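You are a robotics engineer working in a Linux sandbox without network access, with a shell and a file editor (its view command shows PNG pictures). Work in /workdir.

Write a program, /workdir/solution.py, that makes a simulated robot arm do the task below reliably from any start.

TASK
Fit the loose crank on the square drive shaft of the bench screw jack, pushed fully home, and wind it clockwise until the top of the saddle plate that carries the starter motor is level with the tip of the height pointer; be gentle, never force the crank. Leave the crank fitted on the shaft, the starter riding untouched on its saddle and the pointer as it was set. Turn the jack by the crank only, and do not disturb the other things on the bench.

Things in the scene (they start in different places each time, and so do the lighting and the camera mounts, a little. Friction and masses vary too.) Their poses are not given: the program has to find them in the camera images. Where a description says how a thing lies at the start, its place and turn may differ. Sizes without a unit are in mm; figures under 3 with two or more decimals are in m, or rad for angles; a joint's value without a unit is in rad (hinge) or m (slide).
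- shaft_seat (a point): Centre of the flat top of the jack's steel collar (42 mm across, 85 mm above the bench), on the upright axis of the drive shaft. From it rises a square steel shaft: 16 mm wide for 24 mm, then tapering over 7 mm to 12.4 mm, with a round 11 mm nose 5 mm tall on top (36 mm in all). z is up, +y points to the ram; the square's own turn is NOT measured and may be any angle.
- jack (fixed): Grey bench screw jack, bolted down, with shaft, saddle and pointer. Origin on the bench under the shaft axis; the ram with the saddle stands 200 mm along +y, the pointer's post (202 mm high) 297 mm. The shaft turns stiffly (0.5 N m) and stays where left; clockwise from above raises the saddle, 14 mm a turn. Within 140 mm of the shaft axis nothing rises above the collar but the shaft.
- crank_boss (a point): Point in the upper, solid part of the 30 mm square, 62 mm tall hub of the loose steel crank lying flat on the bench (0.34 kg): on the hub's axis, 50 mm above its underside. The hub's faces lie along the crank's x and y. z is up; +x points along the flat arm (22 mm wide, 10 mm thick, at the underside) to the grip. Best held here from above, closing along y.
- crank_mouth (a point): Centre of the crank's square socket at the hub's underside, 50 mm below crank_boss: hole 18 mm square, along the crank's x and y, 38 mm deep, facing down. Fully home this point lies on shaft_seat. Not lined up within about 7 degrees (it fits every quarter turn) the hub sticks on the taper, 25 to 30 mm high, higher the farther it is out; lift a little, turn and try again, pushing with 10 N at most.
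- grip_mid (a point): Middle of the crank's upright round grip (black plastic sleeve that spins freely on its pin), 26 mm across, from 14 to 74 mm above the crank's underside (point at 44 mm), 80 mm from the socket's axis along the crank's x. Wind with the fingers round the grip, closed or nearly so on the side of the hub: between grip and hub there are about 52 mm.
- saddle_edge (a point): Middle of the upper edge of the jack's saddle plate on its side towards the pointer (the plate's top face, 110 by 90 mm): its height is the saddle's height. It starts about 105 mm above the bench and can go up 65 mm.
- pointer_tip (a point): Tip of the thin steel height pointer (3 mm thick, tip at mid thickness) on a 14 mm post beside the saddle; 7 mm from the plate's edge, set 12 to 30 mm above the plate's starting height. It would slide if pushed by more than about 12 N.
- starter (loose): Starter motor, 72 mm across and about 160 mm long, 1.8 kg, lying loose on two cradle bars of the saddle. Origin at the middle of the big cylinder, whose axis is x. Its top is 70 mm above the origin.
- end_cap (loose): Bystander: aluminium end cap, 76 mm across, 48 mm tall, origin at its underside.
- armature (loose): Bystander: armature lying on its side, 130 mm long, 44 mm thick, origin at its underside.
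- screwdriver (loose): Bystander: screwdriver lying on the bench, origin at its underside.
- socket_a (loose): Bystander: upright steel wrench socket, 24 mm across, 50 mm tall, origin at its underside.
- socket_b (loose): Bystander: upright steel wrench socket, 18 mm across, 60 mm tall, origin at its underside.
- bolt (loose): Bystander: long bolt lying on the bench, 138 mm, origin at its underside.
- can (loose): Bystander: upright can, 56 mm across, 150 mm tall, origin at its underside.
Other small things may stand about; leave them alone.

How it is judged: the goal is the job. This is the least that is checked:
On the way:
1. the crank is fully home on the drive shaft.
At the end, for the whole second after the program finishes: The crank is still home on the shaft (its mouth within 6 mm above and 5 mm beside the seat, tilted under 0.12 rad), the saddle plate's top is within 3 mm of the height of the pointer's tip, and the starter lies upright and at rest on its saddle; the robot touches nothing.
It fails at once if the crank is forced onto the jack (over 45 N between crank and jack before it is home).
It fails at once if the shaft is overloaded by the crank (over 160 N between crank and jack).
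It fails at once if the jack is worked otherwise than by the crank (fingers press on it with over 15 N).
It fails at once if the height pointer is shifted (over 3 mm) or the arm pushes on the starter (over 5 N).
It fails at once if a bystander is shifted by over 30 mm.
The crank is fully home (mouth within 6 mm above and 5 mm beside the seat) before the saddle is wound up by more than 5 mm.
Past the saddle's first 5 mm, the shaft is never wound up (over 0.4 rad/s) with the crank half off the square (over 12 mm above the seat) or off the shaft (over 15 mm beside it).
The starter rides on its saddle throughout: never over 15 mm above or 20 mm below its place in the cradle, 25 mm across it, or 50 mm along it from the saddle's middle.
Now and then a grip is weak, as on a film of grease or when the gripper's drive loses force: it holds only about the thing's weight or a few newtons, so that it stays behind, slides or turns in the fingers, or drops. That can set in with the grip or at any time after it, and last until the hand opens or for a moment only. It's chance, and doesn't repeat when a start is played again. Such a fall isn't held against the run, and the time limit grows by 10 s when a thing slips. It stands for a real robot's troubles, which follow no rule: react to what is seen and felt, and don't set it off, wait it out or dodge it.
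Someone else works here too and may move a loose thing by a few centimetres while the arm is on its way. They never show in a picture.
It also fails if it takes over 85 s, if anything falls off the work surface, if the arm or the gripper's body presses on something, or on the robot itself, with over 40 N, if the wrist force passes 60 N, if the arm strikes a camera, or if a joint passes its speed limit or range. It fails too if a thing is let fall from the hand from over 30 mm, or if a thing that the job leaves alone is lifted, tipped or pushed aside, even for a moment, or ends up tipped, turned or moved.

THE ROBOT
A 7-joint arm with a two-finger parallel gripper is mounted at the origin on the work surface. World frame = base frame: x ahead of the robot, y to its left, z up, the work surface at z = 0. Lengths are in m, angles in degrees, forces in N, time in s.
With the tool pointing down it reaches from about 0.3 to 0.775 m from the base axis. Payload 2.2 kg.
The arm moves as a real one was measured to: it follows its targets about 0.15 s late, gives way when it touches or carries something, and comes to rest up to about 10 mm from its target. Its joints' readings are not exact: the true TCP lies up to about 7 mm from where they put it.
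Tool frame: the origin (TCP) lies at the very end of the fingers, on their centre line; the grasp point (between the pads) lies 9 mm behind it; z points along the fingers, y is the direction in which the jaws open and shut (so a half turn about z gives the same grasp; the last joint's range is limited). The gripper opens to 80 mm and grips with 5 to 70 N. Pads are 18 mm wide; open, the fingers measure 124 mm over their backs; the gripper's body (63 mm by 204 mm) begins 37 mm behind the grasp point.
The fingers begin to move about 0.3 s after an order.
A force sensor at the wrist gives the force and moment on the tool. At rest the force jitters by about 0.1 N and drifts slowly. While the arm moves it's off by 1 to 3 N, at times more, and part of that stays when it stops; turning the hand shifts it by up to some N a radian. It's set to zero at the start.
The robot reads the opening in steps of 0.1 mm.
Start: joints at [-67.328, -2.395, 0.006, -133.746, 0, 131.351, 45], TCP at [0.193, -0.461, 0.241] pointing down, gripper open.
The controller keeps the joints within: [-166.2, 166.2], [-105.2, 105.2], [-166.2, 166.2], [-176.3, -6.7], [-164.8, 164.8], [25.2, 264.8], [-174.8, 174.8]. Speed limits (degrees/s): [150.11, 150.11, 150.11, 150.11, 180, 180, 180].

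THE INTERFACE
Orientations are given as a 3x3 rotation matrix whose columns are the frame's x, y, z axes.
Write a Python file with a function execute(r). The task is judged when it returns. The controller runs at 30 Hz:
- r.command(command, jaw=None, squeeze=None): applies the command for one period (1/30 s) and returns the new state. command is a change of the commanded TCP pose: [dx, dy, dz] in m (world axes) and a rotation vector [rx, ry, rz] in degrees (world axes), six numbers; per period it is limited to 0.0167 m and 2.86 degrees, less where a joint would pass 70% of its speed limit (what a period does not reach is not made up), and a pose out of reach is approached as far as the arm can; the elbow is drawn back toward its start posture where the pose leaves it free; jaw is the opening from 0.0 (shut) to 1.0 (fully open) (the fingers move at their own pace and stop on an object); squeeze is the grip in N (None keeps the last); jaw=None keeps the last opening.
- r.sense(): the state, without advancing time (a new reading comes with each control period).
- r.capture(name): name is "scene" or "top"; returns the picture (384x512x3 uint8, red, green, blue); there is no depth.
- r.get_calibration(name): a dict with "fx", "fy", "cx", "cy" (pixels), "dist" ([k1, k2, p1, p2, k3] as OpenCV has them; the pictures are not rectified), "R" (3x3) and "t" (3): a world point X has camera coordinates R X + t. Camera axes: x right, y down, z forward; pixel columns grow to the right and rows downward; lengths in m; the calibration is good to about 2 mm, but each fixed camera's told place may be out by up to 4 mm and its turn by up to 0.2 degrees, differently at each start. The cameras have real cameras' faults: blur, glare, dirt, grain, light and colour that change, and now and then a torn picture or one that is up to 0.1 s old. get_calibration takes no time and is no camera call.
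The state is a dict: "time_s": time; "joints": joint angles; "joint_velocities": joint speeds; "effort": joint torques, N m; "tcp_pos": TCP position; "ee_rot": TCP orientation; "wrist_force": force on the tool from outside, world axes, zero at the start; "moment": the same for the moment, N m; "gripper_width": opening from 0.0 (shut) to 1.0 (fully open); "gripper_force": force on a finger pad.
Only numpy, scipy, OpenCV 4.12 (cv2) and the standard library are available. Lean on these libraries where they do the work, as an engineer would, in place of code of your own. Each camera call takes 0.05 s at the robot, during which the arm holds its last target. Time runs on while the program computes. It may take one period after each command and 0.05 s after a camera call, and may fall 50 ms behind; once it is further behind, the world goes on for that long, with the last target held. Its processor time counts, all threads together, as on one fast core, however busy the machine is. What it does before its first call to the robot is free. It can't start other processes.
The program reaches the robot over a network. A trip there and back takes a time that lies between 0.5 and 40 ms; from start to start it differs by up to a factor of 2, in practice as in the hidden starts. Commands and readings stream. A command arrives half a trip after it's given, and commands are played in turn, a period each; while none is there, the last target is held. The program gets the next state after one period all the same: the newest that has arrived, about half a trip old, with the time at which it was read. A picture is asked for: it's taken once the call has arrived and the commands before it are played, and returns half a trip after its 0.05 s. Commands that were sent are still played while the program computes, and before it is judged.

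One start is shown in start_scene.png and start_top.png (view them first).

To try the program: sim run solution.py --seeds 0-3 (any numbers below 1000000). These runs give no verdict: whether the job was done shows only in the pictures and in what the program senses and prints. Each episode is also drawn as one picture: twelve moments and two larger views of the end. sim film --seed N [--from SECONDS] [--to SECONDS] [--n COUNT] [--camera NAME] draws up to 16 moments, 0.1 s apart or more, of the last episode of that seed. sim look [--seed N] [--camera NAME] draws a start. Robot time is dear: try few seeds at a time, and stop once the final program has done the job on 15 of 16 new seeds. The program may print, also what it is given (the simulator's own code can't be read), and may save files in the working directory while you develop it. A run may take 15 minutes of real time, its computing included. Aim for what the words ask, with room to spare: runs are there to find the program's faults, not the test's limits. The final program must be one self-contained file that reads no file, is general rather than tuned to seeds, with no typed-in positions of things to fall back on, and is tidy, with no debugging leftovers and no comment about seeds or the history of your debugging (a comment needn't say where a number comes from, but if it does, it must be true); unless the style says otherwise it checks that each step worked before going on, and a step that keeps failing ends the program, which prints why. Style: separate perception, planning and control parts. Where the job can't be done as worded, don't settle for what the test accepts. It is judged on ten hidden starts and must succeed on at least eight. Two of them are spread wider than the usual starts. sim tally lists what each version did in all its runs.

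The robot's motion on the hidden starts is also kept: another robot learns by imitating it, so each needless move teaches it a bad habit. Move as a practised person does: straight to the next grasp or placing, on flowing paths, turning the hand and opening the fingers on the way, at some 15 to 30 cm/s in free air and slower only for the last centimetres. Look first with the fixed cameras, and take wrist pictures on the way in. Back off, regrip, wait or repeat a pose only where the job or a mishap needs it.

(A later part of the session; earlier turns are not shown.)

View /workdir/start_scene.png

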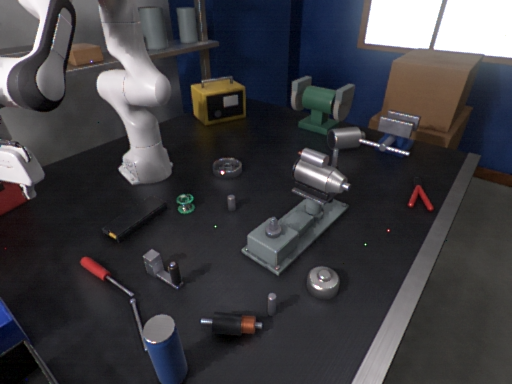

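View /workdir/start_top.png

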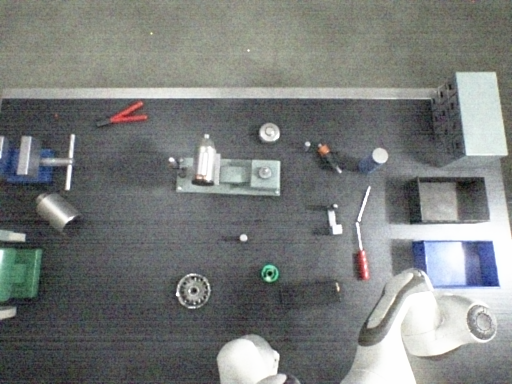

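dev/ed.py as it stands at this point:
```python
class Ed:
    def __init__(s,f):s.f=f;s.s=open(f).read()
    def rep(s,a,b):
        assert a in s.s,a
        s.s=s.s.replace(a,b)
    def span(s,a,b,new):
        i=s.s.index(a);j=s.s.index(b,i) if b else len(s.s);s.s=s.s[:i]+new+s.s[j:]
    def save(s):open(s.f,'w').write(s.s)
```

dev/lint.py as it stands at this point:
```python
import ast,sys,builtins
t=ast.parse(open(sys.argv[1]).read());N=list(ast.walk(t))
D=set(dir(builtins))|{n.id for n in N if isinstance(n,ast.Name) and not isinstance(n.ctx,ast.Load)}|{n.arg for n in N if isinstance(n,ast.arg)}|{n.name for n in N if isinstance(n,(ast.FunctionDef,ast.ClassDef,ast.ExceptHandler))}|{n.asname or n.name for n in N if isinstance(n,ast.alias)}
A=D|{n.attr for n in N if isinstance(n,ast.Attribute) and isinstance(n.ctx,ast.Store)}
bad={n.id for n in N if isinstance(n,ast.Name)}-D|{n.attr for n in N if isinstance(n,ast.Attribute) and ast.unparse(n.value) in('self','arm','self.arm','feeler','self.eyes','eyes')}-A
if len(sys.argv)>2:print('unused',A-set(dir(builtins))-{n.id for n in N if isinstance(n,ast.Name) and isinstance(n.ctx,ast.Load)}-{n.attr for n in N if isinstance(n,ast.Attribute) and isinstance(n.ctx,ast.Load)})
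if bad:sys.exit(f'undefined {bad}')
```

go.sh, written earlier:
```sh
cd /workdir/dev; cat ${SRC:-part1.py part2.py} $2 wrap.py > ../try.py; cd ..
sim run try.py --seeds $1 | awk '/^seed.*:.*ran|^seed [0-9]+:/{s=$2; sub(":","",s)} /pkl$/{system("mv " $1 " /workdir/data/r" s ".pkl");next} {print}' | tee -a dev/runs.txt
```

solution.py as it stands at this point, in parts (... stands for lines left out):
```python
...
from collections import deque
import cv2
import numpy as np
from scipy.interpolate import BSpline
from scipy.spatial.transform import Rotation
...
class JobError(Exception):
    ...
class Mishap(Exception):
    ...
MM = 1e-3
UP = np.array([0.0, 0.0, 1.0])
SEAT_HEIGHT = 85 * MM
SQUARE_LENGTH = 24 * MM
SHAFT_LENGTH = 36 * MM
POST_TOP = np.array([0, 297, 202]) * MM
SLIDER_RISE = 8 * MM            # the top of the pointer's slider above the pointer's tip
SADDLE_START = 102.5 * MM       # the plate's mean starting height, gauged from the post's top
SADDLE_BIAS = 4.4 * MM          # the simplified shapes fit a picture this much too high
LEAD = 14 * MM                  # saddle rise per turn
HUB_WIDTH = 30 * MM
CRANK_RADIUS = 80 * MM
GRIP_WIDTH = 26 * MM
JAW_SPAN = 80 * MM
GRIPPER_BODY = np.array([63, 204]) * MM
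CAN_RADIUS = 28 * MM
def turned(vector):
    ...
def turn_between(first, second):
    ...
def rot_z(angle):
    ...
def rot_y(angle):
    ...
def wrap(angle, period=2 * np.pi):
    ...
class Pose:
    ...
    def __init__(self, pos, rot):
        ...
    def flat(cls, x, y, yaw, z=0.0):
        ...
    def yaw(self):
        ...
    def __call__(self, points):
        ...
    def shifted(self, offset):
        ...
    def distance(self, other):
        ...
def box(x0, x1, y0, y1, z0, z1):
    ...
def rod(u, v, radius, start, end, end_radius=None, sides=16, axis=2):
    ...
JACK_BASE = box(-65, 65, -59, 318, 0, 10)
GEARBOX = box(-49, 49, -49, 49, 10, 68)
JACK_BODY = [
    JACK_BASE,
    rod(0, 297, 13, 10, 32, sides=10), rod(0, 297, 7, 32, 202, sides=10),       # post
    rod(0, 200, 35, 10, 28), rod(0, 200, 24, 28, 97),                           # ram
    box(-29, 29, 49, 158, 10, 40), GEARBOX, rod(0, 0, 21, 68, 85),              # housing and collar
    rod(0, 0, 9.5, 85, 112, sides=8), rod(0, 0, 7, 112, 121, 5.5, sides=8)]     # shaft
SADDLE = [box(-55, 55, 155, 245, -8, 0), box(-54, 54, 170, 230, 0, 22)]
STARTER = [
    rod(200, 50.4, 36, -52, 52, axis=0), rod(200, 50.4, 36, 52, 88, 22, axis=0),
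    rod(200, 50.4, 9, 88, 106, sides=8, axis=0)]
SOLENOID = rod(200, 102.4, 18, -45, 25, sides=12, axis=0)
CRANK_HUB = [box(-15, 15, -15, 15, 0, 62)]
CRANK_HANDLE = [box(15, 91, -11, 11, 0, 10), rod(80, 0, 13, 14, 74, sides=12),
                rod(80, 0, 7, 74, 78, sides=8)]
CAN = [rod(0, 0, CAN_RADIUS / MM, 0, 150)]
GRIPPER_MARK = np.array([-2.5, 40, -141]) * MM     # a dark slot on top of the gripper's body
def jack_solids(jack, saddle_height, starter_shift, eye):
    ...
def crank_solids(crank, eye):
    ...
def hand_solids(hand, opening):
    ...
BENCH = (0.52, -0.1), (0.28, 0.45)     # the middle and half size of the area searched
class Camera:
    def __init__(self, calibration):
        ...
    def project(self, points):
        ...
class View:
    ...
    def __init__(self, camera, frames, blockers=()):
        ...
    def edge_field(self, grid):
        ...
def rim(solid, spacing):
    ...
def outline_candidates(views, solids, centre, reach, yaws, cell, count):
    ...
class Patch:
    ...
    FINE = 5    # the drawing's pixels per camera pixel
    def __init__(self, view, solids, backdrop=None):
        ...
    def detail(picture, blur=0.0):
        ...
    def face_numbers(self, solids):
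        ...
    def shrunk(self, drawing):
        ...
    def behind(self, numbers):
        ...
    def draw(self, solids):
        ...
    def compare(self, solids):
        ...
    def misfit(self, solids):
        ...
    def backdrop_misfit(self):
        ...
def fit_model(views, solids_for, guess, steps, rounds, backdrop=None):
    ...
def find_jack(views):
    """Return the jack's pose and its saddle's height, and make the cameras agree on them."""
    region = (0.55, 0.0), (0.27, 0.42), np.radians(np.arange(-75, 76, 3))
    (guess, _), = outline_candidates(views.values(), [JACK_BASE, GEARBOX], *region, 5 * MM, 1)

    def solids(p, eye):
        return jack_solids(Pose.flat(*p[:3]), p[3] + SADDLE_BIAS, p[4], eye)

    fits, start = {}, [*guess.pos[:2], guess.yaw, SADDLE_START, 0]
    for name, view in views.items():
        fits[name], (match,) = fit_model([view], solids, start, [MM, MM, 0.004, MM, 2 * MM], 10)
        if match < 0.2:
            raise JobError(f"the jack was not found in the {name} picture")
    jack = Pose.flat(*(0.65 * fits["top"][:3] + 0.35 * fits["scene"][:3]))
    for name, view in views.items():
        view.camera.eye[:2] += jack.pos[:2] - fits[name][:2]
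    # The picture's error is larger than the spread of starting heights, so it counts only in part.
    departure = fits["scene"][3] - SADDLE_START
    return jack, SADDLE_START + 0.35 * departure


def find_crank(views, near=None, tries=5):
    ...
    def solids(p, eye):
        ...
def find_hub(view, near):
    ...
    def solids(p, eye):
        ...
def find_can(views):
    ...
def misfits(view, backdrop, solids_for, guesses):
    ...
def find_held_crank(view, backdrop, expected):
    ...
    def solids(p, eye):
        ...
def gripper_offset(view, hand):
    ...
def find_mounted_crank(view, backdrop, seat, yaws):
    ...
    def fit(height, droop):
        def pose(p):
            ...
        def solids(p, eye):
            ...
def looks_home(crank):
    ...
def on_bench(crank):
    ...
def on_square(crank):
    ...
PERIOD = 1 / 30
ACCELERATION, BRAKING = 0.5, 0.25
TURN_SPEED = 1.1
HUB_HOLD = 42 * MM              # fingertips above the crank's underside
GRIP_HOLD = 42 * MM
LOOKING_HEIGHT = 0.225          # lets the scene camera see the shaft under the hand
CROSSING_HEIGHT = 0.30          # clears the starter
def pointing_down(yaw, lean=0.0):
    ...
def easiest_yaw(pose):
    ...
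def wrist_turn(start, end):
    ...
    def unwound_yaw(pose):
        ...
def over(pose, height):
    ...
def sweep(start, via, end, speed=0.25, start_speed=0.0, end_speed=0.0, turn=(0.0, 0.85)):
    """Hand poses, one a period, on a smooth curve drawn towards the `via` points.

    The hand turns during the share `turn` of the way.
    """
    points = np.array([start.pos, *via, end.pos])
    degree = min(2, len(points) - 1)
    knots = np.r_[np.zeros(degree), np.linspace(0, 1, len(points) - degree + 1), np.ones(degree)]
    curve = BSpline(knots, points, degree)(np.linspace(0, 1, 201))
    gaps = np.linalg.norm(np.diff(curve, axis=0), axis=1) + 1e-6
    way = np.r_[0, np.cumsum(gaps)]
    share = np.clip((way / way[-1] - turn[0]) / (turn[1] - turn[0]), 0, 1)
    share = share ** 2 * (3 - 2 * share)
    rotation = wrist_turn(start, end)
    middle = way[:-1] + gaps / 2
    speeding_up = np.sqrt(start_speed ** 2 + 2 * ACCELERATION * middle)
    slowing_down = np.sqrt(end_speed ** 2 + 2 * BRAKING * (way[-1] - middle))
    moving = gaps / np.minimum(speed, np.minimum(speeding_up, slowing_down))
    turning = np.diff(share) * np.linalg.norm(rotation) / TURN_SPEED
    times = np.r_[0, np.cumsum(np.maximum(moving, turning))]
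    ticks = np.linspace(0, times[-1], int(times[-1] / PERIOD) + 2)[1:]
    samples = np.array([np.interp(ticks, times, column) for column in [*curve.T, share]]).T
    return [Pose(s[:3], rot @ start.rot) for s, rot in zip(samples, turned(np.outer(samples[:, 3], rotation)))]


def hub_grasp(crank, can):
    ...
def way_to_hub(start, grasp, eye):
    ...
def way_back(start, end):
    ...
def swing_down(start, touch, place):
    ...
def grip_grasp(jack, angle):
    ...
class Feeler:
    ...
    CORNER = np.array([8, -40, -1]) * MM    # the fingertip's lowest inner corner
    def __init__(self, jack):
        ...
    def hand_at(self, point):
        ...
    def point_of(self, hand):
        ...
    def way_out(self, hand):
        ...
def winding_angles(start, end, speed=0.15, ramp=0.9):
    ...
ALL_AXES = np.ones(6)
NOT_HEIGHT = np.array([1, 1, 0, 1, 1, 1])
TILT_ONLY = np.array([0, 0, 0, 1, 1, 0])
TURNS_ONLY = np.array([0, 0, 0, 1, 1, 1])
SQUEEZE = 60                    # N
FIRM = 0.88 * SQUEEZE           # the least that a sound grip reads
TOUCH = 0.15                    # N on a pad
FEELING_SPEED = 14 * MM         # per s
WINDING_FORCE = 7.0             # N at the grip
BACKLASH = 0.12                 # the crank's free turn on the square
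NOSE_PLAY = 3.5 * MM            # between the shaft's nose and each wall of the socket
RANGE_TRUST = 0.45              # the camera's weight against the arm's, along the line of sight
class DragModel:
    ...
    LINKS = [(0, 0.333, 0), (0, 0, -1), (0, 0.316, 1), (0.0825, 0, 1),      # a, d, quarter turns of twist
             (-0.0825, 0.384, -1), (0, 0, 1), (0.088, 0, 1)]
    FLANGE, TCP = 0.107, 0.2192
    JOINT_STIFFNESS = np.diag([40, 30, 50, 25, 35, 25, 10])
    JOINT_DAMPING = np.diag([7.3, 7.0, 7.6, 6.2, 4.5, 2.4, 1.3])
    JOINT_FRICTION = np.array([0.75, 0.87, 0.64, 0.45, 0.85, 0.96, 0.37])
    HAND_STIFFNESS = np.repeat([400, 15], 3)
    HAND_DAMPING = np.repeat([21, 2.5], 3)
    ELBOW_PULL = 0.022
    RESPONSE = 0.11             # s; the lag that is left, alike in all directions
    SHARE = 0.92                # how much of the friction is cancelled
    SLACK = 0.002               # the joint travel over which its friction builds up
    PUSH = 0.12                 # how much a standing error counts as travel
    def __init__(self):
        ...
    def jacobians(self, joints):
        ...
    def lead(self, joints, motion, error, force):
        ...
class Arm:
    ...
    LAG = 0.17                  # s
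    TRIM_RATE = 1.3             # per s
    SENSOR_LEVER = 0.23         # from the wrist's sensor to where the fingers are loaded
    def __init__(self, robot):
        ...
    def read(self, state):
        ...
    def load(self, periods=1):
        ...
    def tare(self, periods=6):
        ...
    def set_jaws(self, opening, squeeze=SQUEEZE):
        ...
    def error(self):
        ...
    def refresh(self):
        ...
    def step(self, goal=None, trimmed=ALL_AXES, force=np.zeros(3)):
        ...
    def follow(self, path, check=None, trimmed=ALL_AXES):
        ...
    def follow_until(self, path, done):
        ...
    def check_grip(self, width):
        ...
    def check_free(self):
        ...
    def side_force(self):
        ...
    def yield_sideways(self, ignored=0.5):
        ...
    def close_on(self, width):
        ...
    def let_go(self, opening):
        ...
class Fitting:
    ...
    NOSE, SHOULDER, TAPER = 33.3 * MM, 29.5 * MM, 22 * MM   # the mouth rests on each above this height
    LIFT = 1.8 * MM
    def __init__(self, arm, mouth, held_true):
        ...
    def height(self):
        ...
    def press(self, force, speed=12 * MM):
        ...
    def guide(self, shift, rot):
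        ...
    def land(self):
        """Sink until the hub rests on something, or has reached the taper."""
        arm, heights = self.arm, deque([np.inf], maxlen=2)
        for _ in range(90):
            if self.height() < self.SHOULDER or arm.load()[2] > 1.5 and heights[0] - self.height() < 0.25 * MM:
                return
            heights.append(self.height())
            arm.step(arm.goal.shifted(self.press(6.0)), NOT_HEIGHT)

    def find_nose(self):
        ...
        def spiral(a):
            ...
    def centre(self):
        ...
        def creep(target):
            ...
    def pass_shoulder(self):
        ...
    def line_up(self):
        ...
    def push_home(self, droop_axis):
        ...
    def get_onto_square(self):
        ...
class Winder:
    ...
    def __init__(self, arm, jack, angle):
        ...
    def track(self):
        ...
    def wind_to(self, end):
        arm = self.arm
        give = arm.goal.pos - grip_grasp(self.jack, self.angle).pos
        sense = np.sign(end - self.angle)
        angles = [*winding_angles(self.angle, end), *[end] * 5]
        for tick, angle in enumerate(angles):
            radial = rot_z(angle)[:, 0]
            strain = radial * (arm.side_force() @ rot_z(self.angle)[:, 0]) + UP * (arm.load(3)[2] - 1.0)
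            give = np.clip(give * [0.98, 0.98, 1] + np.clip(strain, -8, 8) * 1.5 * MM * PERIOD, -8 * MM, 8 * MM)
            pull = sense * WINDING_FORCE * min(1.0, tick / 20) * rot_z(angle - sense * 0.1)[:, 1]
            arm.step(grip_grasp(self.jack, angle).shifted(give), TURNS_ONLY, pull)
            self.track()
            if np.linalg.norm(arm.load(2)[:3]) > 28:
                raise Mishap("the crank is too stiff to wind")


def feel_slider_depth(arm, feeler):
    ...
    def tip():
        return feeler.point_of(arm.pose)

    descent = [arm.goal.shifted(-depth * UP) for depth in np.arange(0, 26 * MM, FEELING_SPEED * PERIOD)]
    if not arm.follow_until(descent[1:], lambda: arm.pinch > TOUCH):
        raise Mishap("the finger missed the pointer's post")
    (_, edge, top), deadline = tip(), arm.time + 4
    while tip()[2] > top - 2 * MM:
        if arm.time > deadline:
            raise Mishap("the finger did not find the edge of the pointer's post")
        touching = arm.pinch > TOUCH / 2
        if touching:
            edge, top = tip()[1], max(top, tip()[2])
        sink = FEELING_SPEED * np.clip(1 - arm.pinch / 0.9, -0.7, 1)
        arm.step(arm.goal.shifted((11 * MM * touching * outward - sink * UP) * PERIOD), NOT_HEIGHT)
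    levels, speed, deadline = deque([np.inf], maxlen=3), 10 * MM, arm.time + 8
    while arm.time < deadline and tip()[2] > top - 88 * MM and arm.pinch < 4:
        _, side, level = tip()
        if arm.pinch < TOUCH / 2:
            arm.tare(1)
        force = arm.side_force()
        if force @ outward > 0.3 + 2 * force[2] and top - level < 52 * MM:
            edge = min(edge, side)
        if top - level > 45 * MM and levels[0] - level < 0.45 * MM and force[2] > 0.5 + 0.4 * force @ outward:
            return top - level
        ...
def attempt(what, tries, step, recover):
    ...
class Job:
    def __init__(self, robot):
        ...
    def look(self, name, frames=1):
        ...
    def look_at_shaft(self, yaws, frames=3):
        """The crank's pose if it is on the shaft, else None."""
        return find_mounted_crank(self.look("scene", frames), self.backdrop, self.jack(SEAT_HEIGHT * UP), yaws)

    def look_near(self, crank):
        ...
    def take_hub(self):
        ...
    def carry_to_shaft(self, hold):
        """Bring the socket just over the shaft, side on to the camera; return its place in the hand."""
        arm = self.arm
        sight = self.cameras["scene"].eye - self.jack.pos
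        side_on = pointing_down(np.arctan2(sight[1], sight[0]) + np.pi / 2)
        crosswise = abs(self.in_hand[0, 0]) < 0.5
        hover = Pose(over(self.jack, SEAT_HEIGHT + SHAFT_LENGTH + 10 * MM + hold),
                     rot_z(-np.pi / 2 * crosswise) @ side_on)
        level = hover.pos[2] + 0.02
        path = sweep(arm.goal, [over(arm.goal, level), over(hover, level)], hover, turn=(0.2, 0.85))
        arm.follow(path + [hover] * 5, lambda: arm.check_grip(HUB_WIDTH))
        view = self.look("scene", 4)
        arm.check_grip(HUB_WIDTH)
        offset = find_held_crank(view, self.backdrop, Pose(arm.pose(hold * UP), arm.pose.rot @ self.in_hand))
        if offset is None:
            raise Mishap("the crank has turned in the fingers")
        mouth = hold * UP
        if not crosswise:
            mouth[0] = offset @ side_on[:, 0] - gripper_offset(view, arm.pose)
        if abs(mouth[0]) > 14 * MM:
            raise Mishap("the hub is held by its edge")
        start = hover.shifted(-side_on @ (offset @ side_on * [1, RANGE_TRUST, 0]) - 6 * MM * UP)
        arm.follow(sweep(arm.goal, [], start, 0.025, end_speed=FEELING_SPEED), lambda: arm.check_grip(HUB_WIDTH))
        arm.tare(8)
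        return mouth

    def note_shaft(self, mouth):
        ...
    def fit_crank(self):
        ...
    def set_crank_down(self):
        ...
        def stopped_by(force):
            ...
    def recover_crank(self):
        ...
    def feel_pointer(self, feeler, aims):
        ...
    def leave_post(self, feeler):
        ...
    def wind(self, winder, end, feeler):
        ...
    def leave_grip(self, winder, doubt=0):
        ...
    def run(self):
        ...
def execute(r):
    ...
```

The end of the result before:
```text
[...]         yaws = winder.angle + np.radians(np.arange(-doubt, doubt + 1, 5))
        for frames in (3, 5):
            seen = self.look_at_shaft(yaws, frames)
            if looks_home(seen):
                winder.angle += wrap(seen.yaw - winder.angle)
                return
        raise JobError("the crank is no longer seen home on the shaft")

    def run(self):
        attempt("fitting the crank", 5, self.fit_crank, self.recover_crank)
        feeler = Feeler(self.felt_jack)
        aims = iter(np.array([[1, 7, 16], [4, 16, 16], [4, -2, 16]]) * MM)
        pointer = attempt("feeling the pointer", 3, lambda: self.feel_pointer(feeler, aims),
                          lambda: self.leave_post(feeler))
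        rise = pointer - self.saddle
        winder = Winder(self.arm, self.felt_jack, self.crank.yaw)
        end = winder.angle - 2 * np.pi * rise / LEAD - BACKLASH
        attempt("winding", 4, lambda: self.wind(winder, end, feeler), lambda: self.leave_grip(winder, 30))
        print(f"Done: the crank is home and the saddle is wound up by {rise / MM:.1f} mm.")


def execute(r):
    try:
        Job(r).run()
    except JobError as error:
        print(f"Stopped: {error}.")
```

```bash
cd /workdir/dev && cat > e.py <<'E'
from ed import Ed
e=Ed('part2.py')
e.rep('''    return [Pose(s[:3], rot @ start.rot) for s, rot in zip(samples, turned(np.outer(samples[:, 3], rotation)))]
''','''    rots = turned(np.outer(samples[:, 3], rotation)) @ start.rot
    return [Pose(pos, rot) for pos, rot in zip(samples[:, :3], rots)]
''')
e.rep('''            if self.height() < self.SHOULDER or arm.load()[2] > 1.5 and heights[0] - self.height() < 0.25 * MM:
''','''            resting = arm.load()[2] > 1.5 and heights[0] - self.height() < 0.25 * MM
            if resting or self.height() < self.SHOULDER:
''')
e.rep('''        if top - level > 45 * MM and levels[0] - level < 0.45 * MM and force[2] > 0.5 + 0.4 * force @ outward:
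''','''        resting = levels[0] - level < 0.45 * MM and force[2] > 0.5 + 0.4 * force @ outward
        if resting and top - level > 45 * MM:
''')
e.rep('''        if force @ outward > 0.3 + 2 * force[2] and top - level < 52 * MM:
''','''        rubbing = force @ outward > 0.3 + 2 * force[2]
        if rubbing and top - level < 52 * MM:
''')
e.rep('''            give = np.clip(give * [0.98, 0.98, 1] + np.clip(strain, -8, 8) * 1.5 * MM * PERIOD, -8 * MM, 8 * MM)
''','''            give = give * [0.98, 0.98, 1] + np.clip(strain, -8, 8) * 1.5 * MM * PERIOD
            give = np.clip(give, -8 * MM, 8 * MM)
''')
e.rep('''        return find_mounted_crank(self.look("scene", frames), self.backdrop, self.jack(SEAT_HEIGHT * UP), yaws)
''','''        view = self.look("scene", frames)
        return find_mounted_crank(view, self.backdrop, self.jack(SEAT_HEIGHT * UP), yaws)
''')
e.rep('''        offset = find_held_crank(view, self.backdrop, Pose(arm.pose(hold * UP), arm.pose.rot @ self.in_hand))
''','''        expected = Pose(arm.pose(hold * UP), arm.pose.rot @ self.in_hand)
        offset = find_held_crank(view, self.backdrop, expected)
''')
e.rep('''        arm.follow(sweep(arm.goal, [], start, 0.025, end_speed=FEELING_SPEED), lambda: arm.check_grip(HUB_WIDTH))
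''','''        path = sweep(arm.goal, [], start, 0.025, end_speed=FEELING_SPEED)
        arm.follow(path, lambda: arm.check_grip(HUB_WIDTH))
''')
e.save()
E
python3 e.py; cat part1.py part2.py | grep -v '#DBG' > ../solution.py; python3 lint.py ../solution.py x; cd ..; sim run solution.py --seeds 200-203
```

```text
unused {'_', 'execute', '__init__', '__call__'}
seed 200: ran (34.97 s, 1.12 s of it while the program computed)
  peaks (forces smoothed over 0.04 s; joint_speed as a share of its limit): {'wrist_N': 10.97, 'joint_speed': 0.26}
  printed:
    Done: the crank is home and the saddle is wound up by 22.6 mm.
seed 201: ran (36.08 s, 1.14 s of it while the program computed)
  peaks (forces smoothed over 0.04 s; joint_speed as a share of its limit): {'wrist_N': 10.95, 'joint_speed': 0.36}
  printed:
    Done: the crank is home and the saddle is wound up by 29.3 mm.
seed 202: ran (38.53 s, 0.97 s of it while the program computed)
  peaks (forces smoothed over 0.04 s; joint_speed as a share of its limit): {'wrist_N': 11.07, 'joint_speed': 0.35}
  printed:
    Done: the crank is home and the saddle is wound up by 29.3 mm.
seed 203: ran (40.68 s, 1.35 s of it while the program computed)
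  peaks (forces smoothed over 0.04 s; joint_speed as a share of its limit): {'wrist_N': 11.76, 'joint_speed': 0.29}; upsets: ['crank was moved 23 mm at 3.6 s']
  printed:
    Done: the crank is home and the saddle is wound up by 30.2 mm.
seed 200 drawn, picture: /workdir/pics/film_98_200.png
seed 201 drawn, picture: /workdir/pics/film_98_201.png
seed 202 drawn, picture: /workdir/pics/film_98_202.png
seed 203 drawn, picture: /workdir/pics/film_98_203.png
4 run
```

```bash
cd /workdir/dev && cat > x5.py <<'E'

def execute(r):
    job=Job(r);arm=job.arm;jack=job.jack.shifted([.002,-.001,0]);arm.set_jaws(.002)
    def at(*p):return Pose(jack(np.array(p)*MM)-rot@corner,rot)
    def touch(n,d):
        arm.follow([arm.goal]*6);arm.tare();ok=arm.follow_until(sweep(arm.goal,[],arm.goal.shifted(-d*MM*UP),.007,.007,.007),lambda:arm.pinch>.4 or arm.load(2)[2]>3)
        print(n,ok,((arm.pose(corner)-jack.pos)@jack.rot/MM).round(1),round(arm.pinch,1))
    rot=pointing_down(jack.yaw+np.pi/2,np.radians(50));corner=np.array([-8,0,-1])*MM
    arm.follow(sweep(arm.goal,[at(0,-100,300).pos,at(0,0,220).pos],at(0,0,136)));touch('nose',18)
    arm.follow(sweep(arm.goal,[at(0,0,160).pos,at(0,120,150).pos],at(0,161,119),.12));touch('plate',18)
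    arm.follow(sweep(arm.goal,[at(0,161,116).pos],at(0,167,116),.05));touch('plate',14)
    arm.follow(sweep(arm.goal,[at(0,160,122).pos,at(0,120,150).pos],at(0,0,170),.12))
    rot=pointing_down(jack.yaw+np.pi/2,np.radians(12));arm.follow(sweep(arm.goal,[],at(0,0,134)));touch('nose',18)
    arm.follow(sweep(arm.goal,[at(0,0,300).pos,at(0,297,300).pos],at(0,297,216)));touch('post',18)
    arm.follow(sweep(arm.goal,[],at(0,297,260)))
E
bash go.sh 46,38,69 x5.py
```

```text
seed 46: ran (23.37 s, 1.44 s of it while the program computed)
  peaks (forces smoothed over 0.04 s; joint_speed as a share of its limit): {'wrist_N': 7.77, 'joint_speed': 0.37}
  printed:
    seen saddle 103.9
    crank 0.29 10
    nose True [  0.3   0.6 121.5] 0.4
    plate True [ -0.5 161.8 117. ] 1.3
    plate True [ -0.3 162.1 116.7] 3.3
    nose True [  0.   -0.3 123.9] 0.4
    post True [-2.000e-01  2.968e+02  2.051e+02] 0.8
seed 38: ran (22.64 s, 0.8 s of it while the program computed)
  peaks (forces smoothed over 0.04 s; joint_speed as a share of its limit): {'wrist_N': 11.59, 'joint_speed': 0.38}; upsets: ['crank was moved 34 mm at 1.9 s']
  printed:
    seen saddle 104.5
    crank 0.37 5
    nose True [  0.2   0.6 121.8] 0.5
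    plate True [ -0.5 162.1 117.1] 0.9
    plate True [ -0.2 162.2 116.6] 4.9
    nose True [  0.2  -0.6 123.8] 0.4
    post True [-1.000e-01  2.969e+02  2.051e+02] 0.7
seed 69: ran (22.43 s, 1.15 s of it while the program computed)
  peaks (forces smoothed over 0.04 s; joint_speed as a share of its limit): {'wrist_N': 3.2, 'joint_speed': 0.35}
  printed:
    seen saddle 100.1
    crank 0.37 5
    nose True [ -0.5   1.  121.9] 0.5
    plate True [ -0.7 162.9 118.2] 0.4
    plate True [ -0.7 163.2 118.3] 1.3
    nose True [  0.5  -0.8 124.2] 1.0
    post True [2.000e-01 2.970e+02 2.058e+02] 0.4
seed 38 drawn, picture: /workdir/pics/film_101_38.png
seed 46 drawn, picture: /workdir/pics/film_101_46.png
seed 69 drawn, picture: /workdir/pics/film_101_69.png
3 run
```

```bash
cd /workdir/dev && sed -i 's/np.radians(50)/np.radians(59)/; s/at(0,120,150).pos\],at(0,161,119)/at(0,135,135).pos],at(0,157.5,111)/; s/\[at(0,161,116).pos\],at(0,167,116)/[at(0,157,109).pos],at(0,161,109)/; s/at(0,160,122).pos/at(0,152,114).pos/; /np.radians(12)/d; /touch(.post/d; /at(0,297,260)/d' x5.py && bash go.sh 46,69,89 x5.py
```

```text
seed 46: ran (15.78 s, 1.48 s of it while the program computed)
  peaks (forces smoothed over 0.04 s; joint_speed as a share of its limit): {'wrist_N': 4.29, 'joint_speed': 0.38}
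  printed:
    seen saddle 103.9
    crank 0.29 10
    nose True [  1.3  -0.2 120.8] 1.0
    plate True [ -0.6 157.8 105.4] 0.5
    plate True [  0.3 161.  106.3] 1.0
seed 69: ran (16.96 s, 0.84 s of it while the program computed)
  peaks (forces smoothed over 0.04 s; joint_speed as a share of its limit): {'wrist_N': 3.12, 'joint_speed': 0.35}
  printed:
    seen saddle 100.1
    crank 0.37 5
    nose True [ -1.8   0.8 121.2] 0.9
    plate True [ -1.8 158.1 104.2] 0.4
    plate True [ -0.2 161.2 104. ] 0.8
seed 89: ran (15.52 s, 1.16 s of it while the program computed)
  peaks (forces smoothed over 0.04 s; joint_speed as a share of its limit): {'wrist_N': 3.26, 'joint_speed': 0.34}
  printed:
    seen saddle 100.0
    crank 0.44 5
    nose True [ -0.6   0.3 122.7] 0.5
    plate True [ -1.5 158.1 106.7] 1.2
    plate True [  0.  160.7 106.6] 1.5
seed 46 drawn, picture: /workdir/pics/film_104_46.png
seed 69 drawn, picture: /workdir/pics/film_104_69.png
seed 89 drawn, picture: /workdir/pics/film_104_89.png
3 run
```

```bash
cd /workdir/dev && cat > x6.py <<'E'

def execute(r):
    job=Job(r);arm=job.arm;jack=job.jack.shifted([.002,-.001,0]);arm.set_jaws(.08)
    def at(*p):return Pose(jack(np.array(p)*MM)-rot@corner,rot)
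    def touch(n,d):
        arm.follow([arm.goal]*4);arm.tare(3);ok=arm.follow_until(sweep(arm.goal,[],arm.goal.shifted(-d*MM*UP),.007,.007,.007),lambda:arm.pinch>.4 or arm.load(2)[2]>3)
        print(n,ok,((arm.pose(corner)-jack.pos)@jack.rot/MM).round(1),round(arm.pinch,1))
    def go(*p):arm.follow(sweep(arm.goal,[over(arm.goal,at(*p).pos[2])],at(*p),.06))
    rot=pointing_down(jack.yaw-np.radians(30),np.radians(56))@rot_z(np.pi);corner=np.array([8,-42,-1])*MM
    A=Pose([.5,0,.31],pointing_down(1.4));arm.follow(sweep(arm.goal,[],A,turn=(0,1),end_speed=.1))
    arm.follow(sweep(arm.goal,[at(0,297,300).pos],at(0,297,216),start_speed=.1));touch('post open',18)
    go(2,296,214);touch('post open',14)
    go(0,297,222);arm.set_jaws(.002);corner=np.array([8,0,-1])*MM;go(0,297,222);arm.follow([arm.goal]*20)
    for x,y in((0,297),(3,295),(-3,299)):go(x,y,213);touch('post closed',14)
    arm.follow(sweep(arm.goal,[at(0,297,220).pos,at(-85,285,220).pos,at(-85,265,120).pos],at(-48,243,116),.12))
    for x,y in((-48,243),(-48,240),(-48,237),(-48,234),(-43,243),(-43,240),(-43,237),(-52,236),(-55,236)):go(x,y,115);touch('plate',12)
    go(-70,260,125)
E
bash go.sh 46,69 x6.py
```

```text
seed 46: ran (25.35 s, 1.28 s of it while the program computed)
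  peaks (forces smoothed over 0.04 s; joint_speed as a share of its limit): {'wrist_N': 38.73, 'joint_speed': 0.39}
  printed:
    seen saddle 103.9
    crank 0.29 10
    post open True [ -0.3 296.8 207.3] 0.5
    post open True [  1.  295.4 207.3] 0.5
    post closed True [ -0.4 297.4 206.5] 0.4
    post closed True [  2.2 294.9 206.4] 0.4
    post closed True [ -3.9 299.  206.4] 0.5
    plate True [-54.8 246.3 113.2] 6.0
    plate True [-54.4 246.2 113.1] 9.2
    plate True [-54.5 245.8 113.4] 11.0
    plate True [-54.4 245.4 113.3] 13.6
    plate True [-53.9 245.5 113.9] 13.8
    plate True [-53.9 245.4 113.8] 14.6
    plate True [-53.6 245.1 113.9] 18.5
    plate True [-54.  244.8 113.7] 16.6
    plate True [-54.2 244.6 113.8] 15.1
seed 69: ran (24.92 s, 0.93 s of it while the program computed)
  peaks (forces smoothed over 0.04 s; joint_speed as a share of its limit): {'wrist_N': 28.47, 'joint_speed': 0.33}
  printed:
    seen saddle 100.1
    crank 0.37 5
    post open True [  0.  295.5 208.9] 0.9
    post open True [  1.1 295.2 209.1] 0.8
    post closed True [ -0.7 296.2 207.6] 1.3
    post closed True [  2.1 293.1 207.5] 1.8
    post closed True [ -2.9 298.9 207.7] 0.4
    plate True [-51.8 244.6 112.7] 4.1
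    plate True [-51.7 244.4 112.7] 4.9
    plate True [-51.8 243.8 112.9] 5.5
    plate True [-51.7 243.2 113. ] 6.8
    plate True [-51.1 243.6 112.9] 10.5
    plate True [-50.9 243.5 113.1] 12.1
    plate True [-50.7 243.1 113.2] 13.8
    plate True [-51.1 242.6 113.3] 11.2
    plate True [-51.3 242.4 113.4] 10.0
seed 46 drawn, picture: /workdir/pics/film_106_46.png
seed 69 drawn, picture: /workdir/pics/film_106_69.png
2 run
```

```bash
cd /workdir/dev && cat > xprobe.py <<'E'

def _probe(job,jack,scan):
    arm=job.arm;arm.set_jaws(.002);rot=pointing_down(jack.yaw+np.pi/2,np.radians(59));corner=np.array([-8,0,-1])*MM
    def at(*p):return Pose(jack(np.array(p)*MM)-rot@corner,rot)
    def go(*p):arm.follow(sweep(arm.goal,[over(arm.goal,at(*p).pos[2])],at(*p),.06))
    def touch(n,d):
        arm.follow([arm.goal]*4);arm.tare(3);z=arm.pose.pos[2];ok=arm.follow_until(sweep(arm.goal,[],arm.goal.shifted(-d*MM*UP),.008,.008,.008),lambda:arm.pinch>.4 or arm.load(2)[2]>3)
        print(n,ok,((arm.pose(corner)-jack.pos)@jack.rot/MM).round(1),'fell',round((z-arm.pose.pos[2])/MM,1))
    scan(arm,at,go,touch)
E
cat xprobe.py > x7.py; cat >> x7.py <<'E'
def execute(r):
    job=Job(r)
    def scan(arm,at,go,touch):
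        arm.follow(sweep(arm.goal,[at(0,-100,300).pos,at(0,0,220).pos],at(0,-6,132)))
        for y in(-7,-3,0,3,7):go(0,y,128);touch('nose',14)
        arm.follow(sweep(arm.goal,[at(0,0,160).pos,at(0,135,135).pos],at(0,155,114),.12))
        for x,y in((0,155),(0,158),(0,161),(25,159),(-25,159)):go(x,y,111.5);touch('plate',14)
        go(0,140,120)
    _probe(job,job.jack.shifted([.002,-.001,0]),scan)
E
bash go.sh 73,5,20 x7.py
```

```text
seed 73: ran (26.1 s, 1.08 s of it while the program computed)
  peaks (forces smoothed over 0.04 s; joint_speed as a share of its limit): {'wrist_N': 5.07, 'joint_speed': 0.37}
  printed:
    seen saddle 105.6
    crank 0.34 5
    nose True [  1.3  -7.3 118. ] fell 9.9
    nose True [ -1.1  -1.9 121. ] fell 5.5
    nose True [ -0.3   0.  120.4] fell 5.1
    nose True [ -1.    4.1 120.6] fell 5.1
    nose True [ -1.2   7.2 118.9] fell 6.1
    plate True [ -0.3 155.6 106.5] fell 6.0
    plate True [ -0.2 157.9 106.6] fell 2.4
    plate True [  1.  161.5 109. ] fell -0.5
    plate True [ 25.4 160.1 106.6] fell 5.6
    plate True [-26.7 158.3 106.6] fell 3.7
seed 5: ran (24.22 s, 1.04 s of it while the program computed)
  peaks (forces smoothed over 0.04 s; joint_speed as a share of its limit): {'wrist_N': 5.13, 'joint_speed': 0.34}
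  printed:
    seen saddle 101.5
    crank 0.4 5
    nose True [  0.9  -7.1 120.1] fell 8.4
    nose True [ -0.7  -3.8 122.1] fell 5.0
    nose True [ -1.1   0.4 122.1] fell 4.5
    nose True [ -1.4   2.5 122.3] fell 4.0
    nose True [ -1.7   6.9 120.7] fell 6.1
    plate True [ -1.6 155.3 104.8] fell 7.1
    plate True [ -1.6 157.6 105.1] fell 4.0
    plate True [  1.2 161.6 109.6] fell -0.5
    plate True [ 25.1 158.8 105.4] fell 5.8
    plate True [-26.7 158.  105.3] fell 5.8
seed 20: ran (26.67 s, 1.03 s of it while the program computed)
  peaks (forces smoothed over 0.04 s; joint_speed as a share of its limit): {'wrist_N': 5.4, 'joint_speed': 0.36}
  printed:
    seen saddle 102.6
    crank 0.35 5
    nose True [-1.000e-01 -7.300e+00  1.159e+02] fell 12.6
    nose True [-1.000e-01 -3.400e+00  1.216e+02] fell 6.3
    nose True [ -1.    0.4 121.4] fell 5.6
    nose True [ -1.4   2.3 121.3] fell 5.5
    nose True [ -1.4   7.1 121.1] fell 5.3
    plate True [ -0.6 155.  103.1] fell 8.8
    plate True [ -0.2 157.8 106.8] fell 0.5
    plate True [ -0.  160.9 106.6] fell 1.0
    plate True [ 25.1 159.3 106.4] fell 3.2
    plate True [-26.8 159.  106.8] fell 2.7
seed 5 drawn, picture: /workdir/pics/film_109_5.png
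seed 20 drawn, picture: /workdir/pics/film_109_20.png
seed 73 drawn, picture: /workdir/pics/film_109_73.png
3 run
```

```bash
cd /workdir/dev && python3 - <<'E'
from ed import Ed
e=Ed('part1.py');e.span("SADDLE_START =","LEAD =",'''SADDLE_START = 105 * MM
SADDLE_BIAS = 1.8 * MM          # the simplified shapes fit a picture about this much too high
''');e.rep("0.35 * departure","0.4 * departure");e.save()
E
cat part1.py part2.py | grep -v '#DBG' > ../solution.py
cat xprobe.py > x8.py; cat >> x8.py <<'E'
_fp,_run=Job.feel_pointer,Job.run
def _feel(job,f,aims):
    h=_fp(job,f,aims);arm=job.arm;back=Pose(arm.pose.pos+.004*UP,arm.goal.rot);z0=arm.pose(f.CORNER)[2]/MM;jack=job.felt_jack
    rot=pointing_down(jack.yaw-np.radians(40),np.radians(55))@rot_z(np.pi);corner=np.array([8,-42,-1])*MM;at=lambda *p:Pose(jack(np.array(p)*MM)-rot@corner,rot)
    for x in(-5,-2,1,4):
        p=at(x,277,z0+4);arm.follow(sweep(arm.goal,[over(arm.goal,p.pos[2]+.006)],p,.05)+[p]*4);z=arm.pose.pos[2]
        ok=arm.follow_until(sweep(p,[],p.shifted(-.016*UP),.009,.009,.009),lambda:arm.pinch>.3)
        print('blade',ok,((arm.pose(corner)-jack.pos)@jack.rot/MM-[0,0,z0]).round(1),'fell',round((z-arm.pose.pos[2])/MM,1))
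    arm.follow(sweep(arm.goal,[over(arm.goal,back.pos[2]+.01)]*2,back,.05));return h
def _ver(job):
    _run(job);q=(job.arm.pose.pos-job.jack.pos)@job.jack.rot
    if q[1]>.045:print('grip in the way');return
    h=job.pointer/MM
    def scan(arm,at,go,touch):
        arm.follow(sweep(arm.goal,[at(0,0,250).pos],at(0,8,200)))
        arm.follow(sweep(arm.goal,[at(0,125,200).pos,at(0,135,h+16).pos],at(-25,158,h+10),.12))
        for x,y in((-25,158),(25,159)):go(x,y,h+8);touch('plate',14)
        go(0,135,h+16);arm.follow(sweep(arm.goal,[at(0,125,200).pos],at(0,10,200),.12))
        if q[1]>-.02:arm.follow(sweep(arm.goal,[],at(0,5,157),.1));touch('hub top(147)',16)
    _probe(job,job.felt_jack,scan)
_take=Job.take_hub
def _t(job):
    if not hasattr(job,'probed'):
        job.probed=1
        def scan(arm,at,go,touch):
            arm.follow(sweep(arm.goal,[at(0,-100,300).pos,at(0,0,220).pos],at(0,0,131)));touch('nose(121)',16);arm.follow(sweep(arm.goal,[],Pose(at(0,0,260).pos,pointing_down(.5)),turn=(.3,1)))
        _probe(job,job.jack.shifted([.002,-.001,0]),scan)
    _take(job)
Job.feel_pointer,Job.run,Job.take_hub=_feel,_ver,_t
E
sed -i '/hub top(147)/d' x8.py; bash go.sh 73,20,46,38 x8.py | grep -E "seed|peaks|nose|blade|plate|pointer|Done|While|Stop|grip in|Error"
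```

```text
seed 73: ran (65.18 s, 1.49 s of it while the program computed)
  peaks (forces smoothed over 0.04 s; joint_speed as a share of its limit): {'wrist_N': 10.66, 'joint_speed': 0.54}
    nose(121) True [ -0.2   0.9 121. ] fell 7.4
    pointer 0.1293 saddle 0.1063
    blade False [ -5.2 277.  -10.1] fell 12.0
    blade True [ -2.  277.5  -7.7] fell 13.6
    blade True [  0.7 276.5  -6.4] fell 10.8
    blade True [  3.8 277.3  -6.7] fell 11.1
    Done: the crank is home and the saddle is wound up by 23.0 mm.
    plate True [-26.6 158.9 129.9] fell 6.3
    plate True [ 26.6 158.7 129.9] fell 6.9
seed 20: ran (66.4 s, 1.25 s of it while the program computed)
  peaks (forces smoothed over 0.04 s; joint_speed as a share of its limit): {'wrist_N': 10.44, 'joint_speed': 0.63}; upsets: ['crank was moved 26 mm at 11.2 s']
    nose(121) True [ -1.2  -0.6 121.7] fell 7.2
    pointer 0.1257 saddle 0.105
    blade False [ -5.1 276.5 -10.4] fell 11.8
    blade True [ -3.2 275.6  -7.7] fell 13.6
    blade True [-2.000e-01  2.747e+02 -7.000e+00] fell 10.8
    blade True [  2.7 274.4  -6.4] fell 11.0
    Done: the crank is home and the saddle is wound up by 20.8 mm.
    plate True [-26.7 157.8 127.9] fell 4.7
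    plate True [ 25.9 158.5 127.7] fell 5.9
seed 46: ran (67.33 s, 1.89 s of it while the program computed)
  peaks (forces smoothed over 0.04 s; joint_speed as a share of its limit): {'wrist_N': 11.1, 'joint_speed': 0.55}
    nose(121) True [  0.7   1.1 120.9] fell 8.2
    pointer 0.13 saddle 0.1056
    blade False [ -5.4 277.2 -10.2] fell 11.5
    blade True [ -2.  277.4  -7. ] fell 13.7
    blade True [  0.4 276.4  -6.9] fell 11.3
    blade True [  3.5 276.4  -6.9] fell 11.8
    Done: the crank is home and the saddle is wound up by 24.4 mm.
    plate True [-25.8 158.5 130.2] fell 7.3
    plate True [ 25.7 158.8 129.9] fell 7.6
seed 38: ran (68.45 s, 1.45 s of it while the program computed)
  peaks (forces smoothed over 0.04 s; joint_speed as a share of its limit): {'wrist_N': 10.82, 'joint_speed': 0.56}; upsets: ['crank was moved 34 mm at 2.4 s']
    nose(121) True [-6.000e-01  1.000e-01  1.214e+02] fell 6.7
    pointer 0.1262 saddle 0.1058
    blade False [ -4.9 276.4 -10.3] fell 12.2
    blade True [ -2.9 277.  -10. ] fell 16.8
    blade True [  0.7 276.6  -7. ] fell 12.3
    blade True [  3.6 276.3  -6.8] fell 10.7
    Done: the crank is home and the saddle is wound up by 20.4 mm.
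    plate True [-25.8 158.2 125.6] fell 7.5
    plate True [ 25.7 159.4 125.6] fell 8.1
seed 20 drawn, picture: /workdir/pics/film_113_20.png
seed 38 drawn, picture: /workdir/pics/film_113_38.png
seed 46 drawn, picture: /workdir/pics/film_113_46.png
seed 73 drawn, picture: /workdir/pics/film_113_73.png
```

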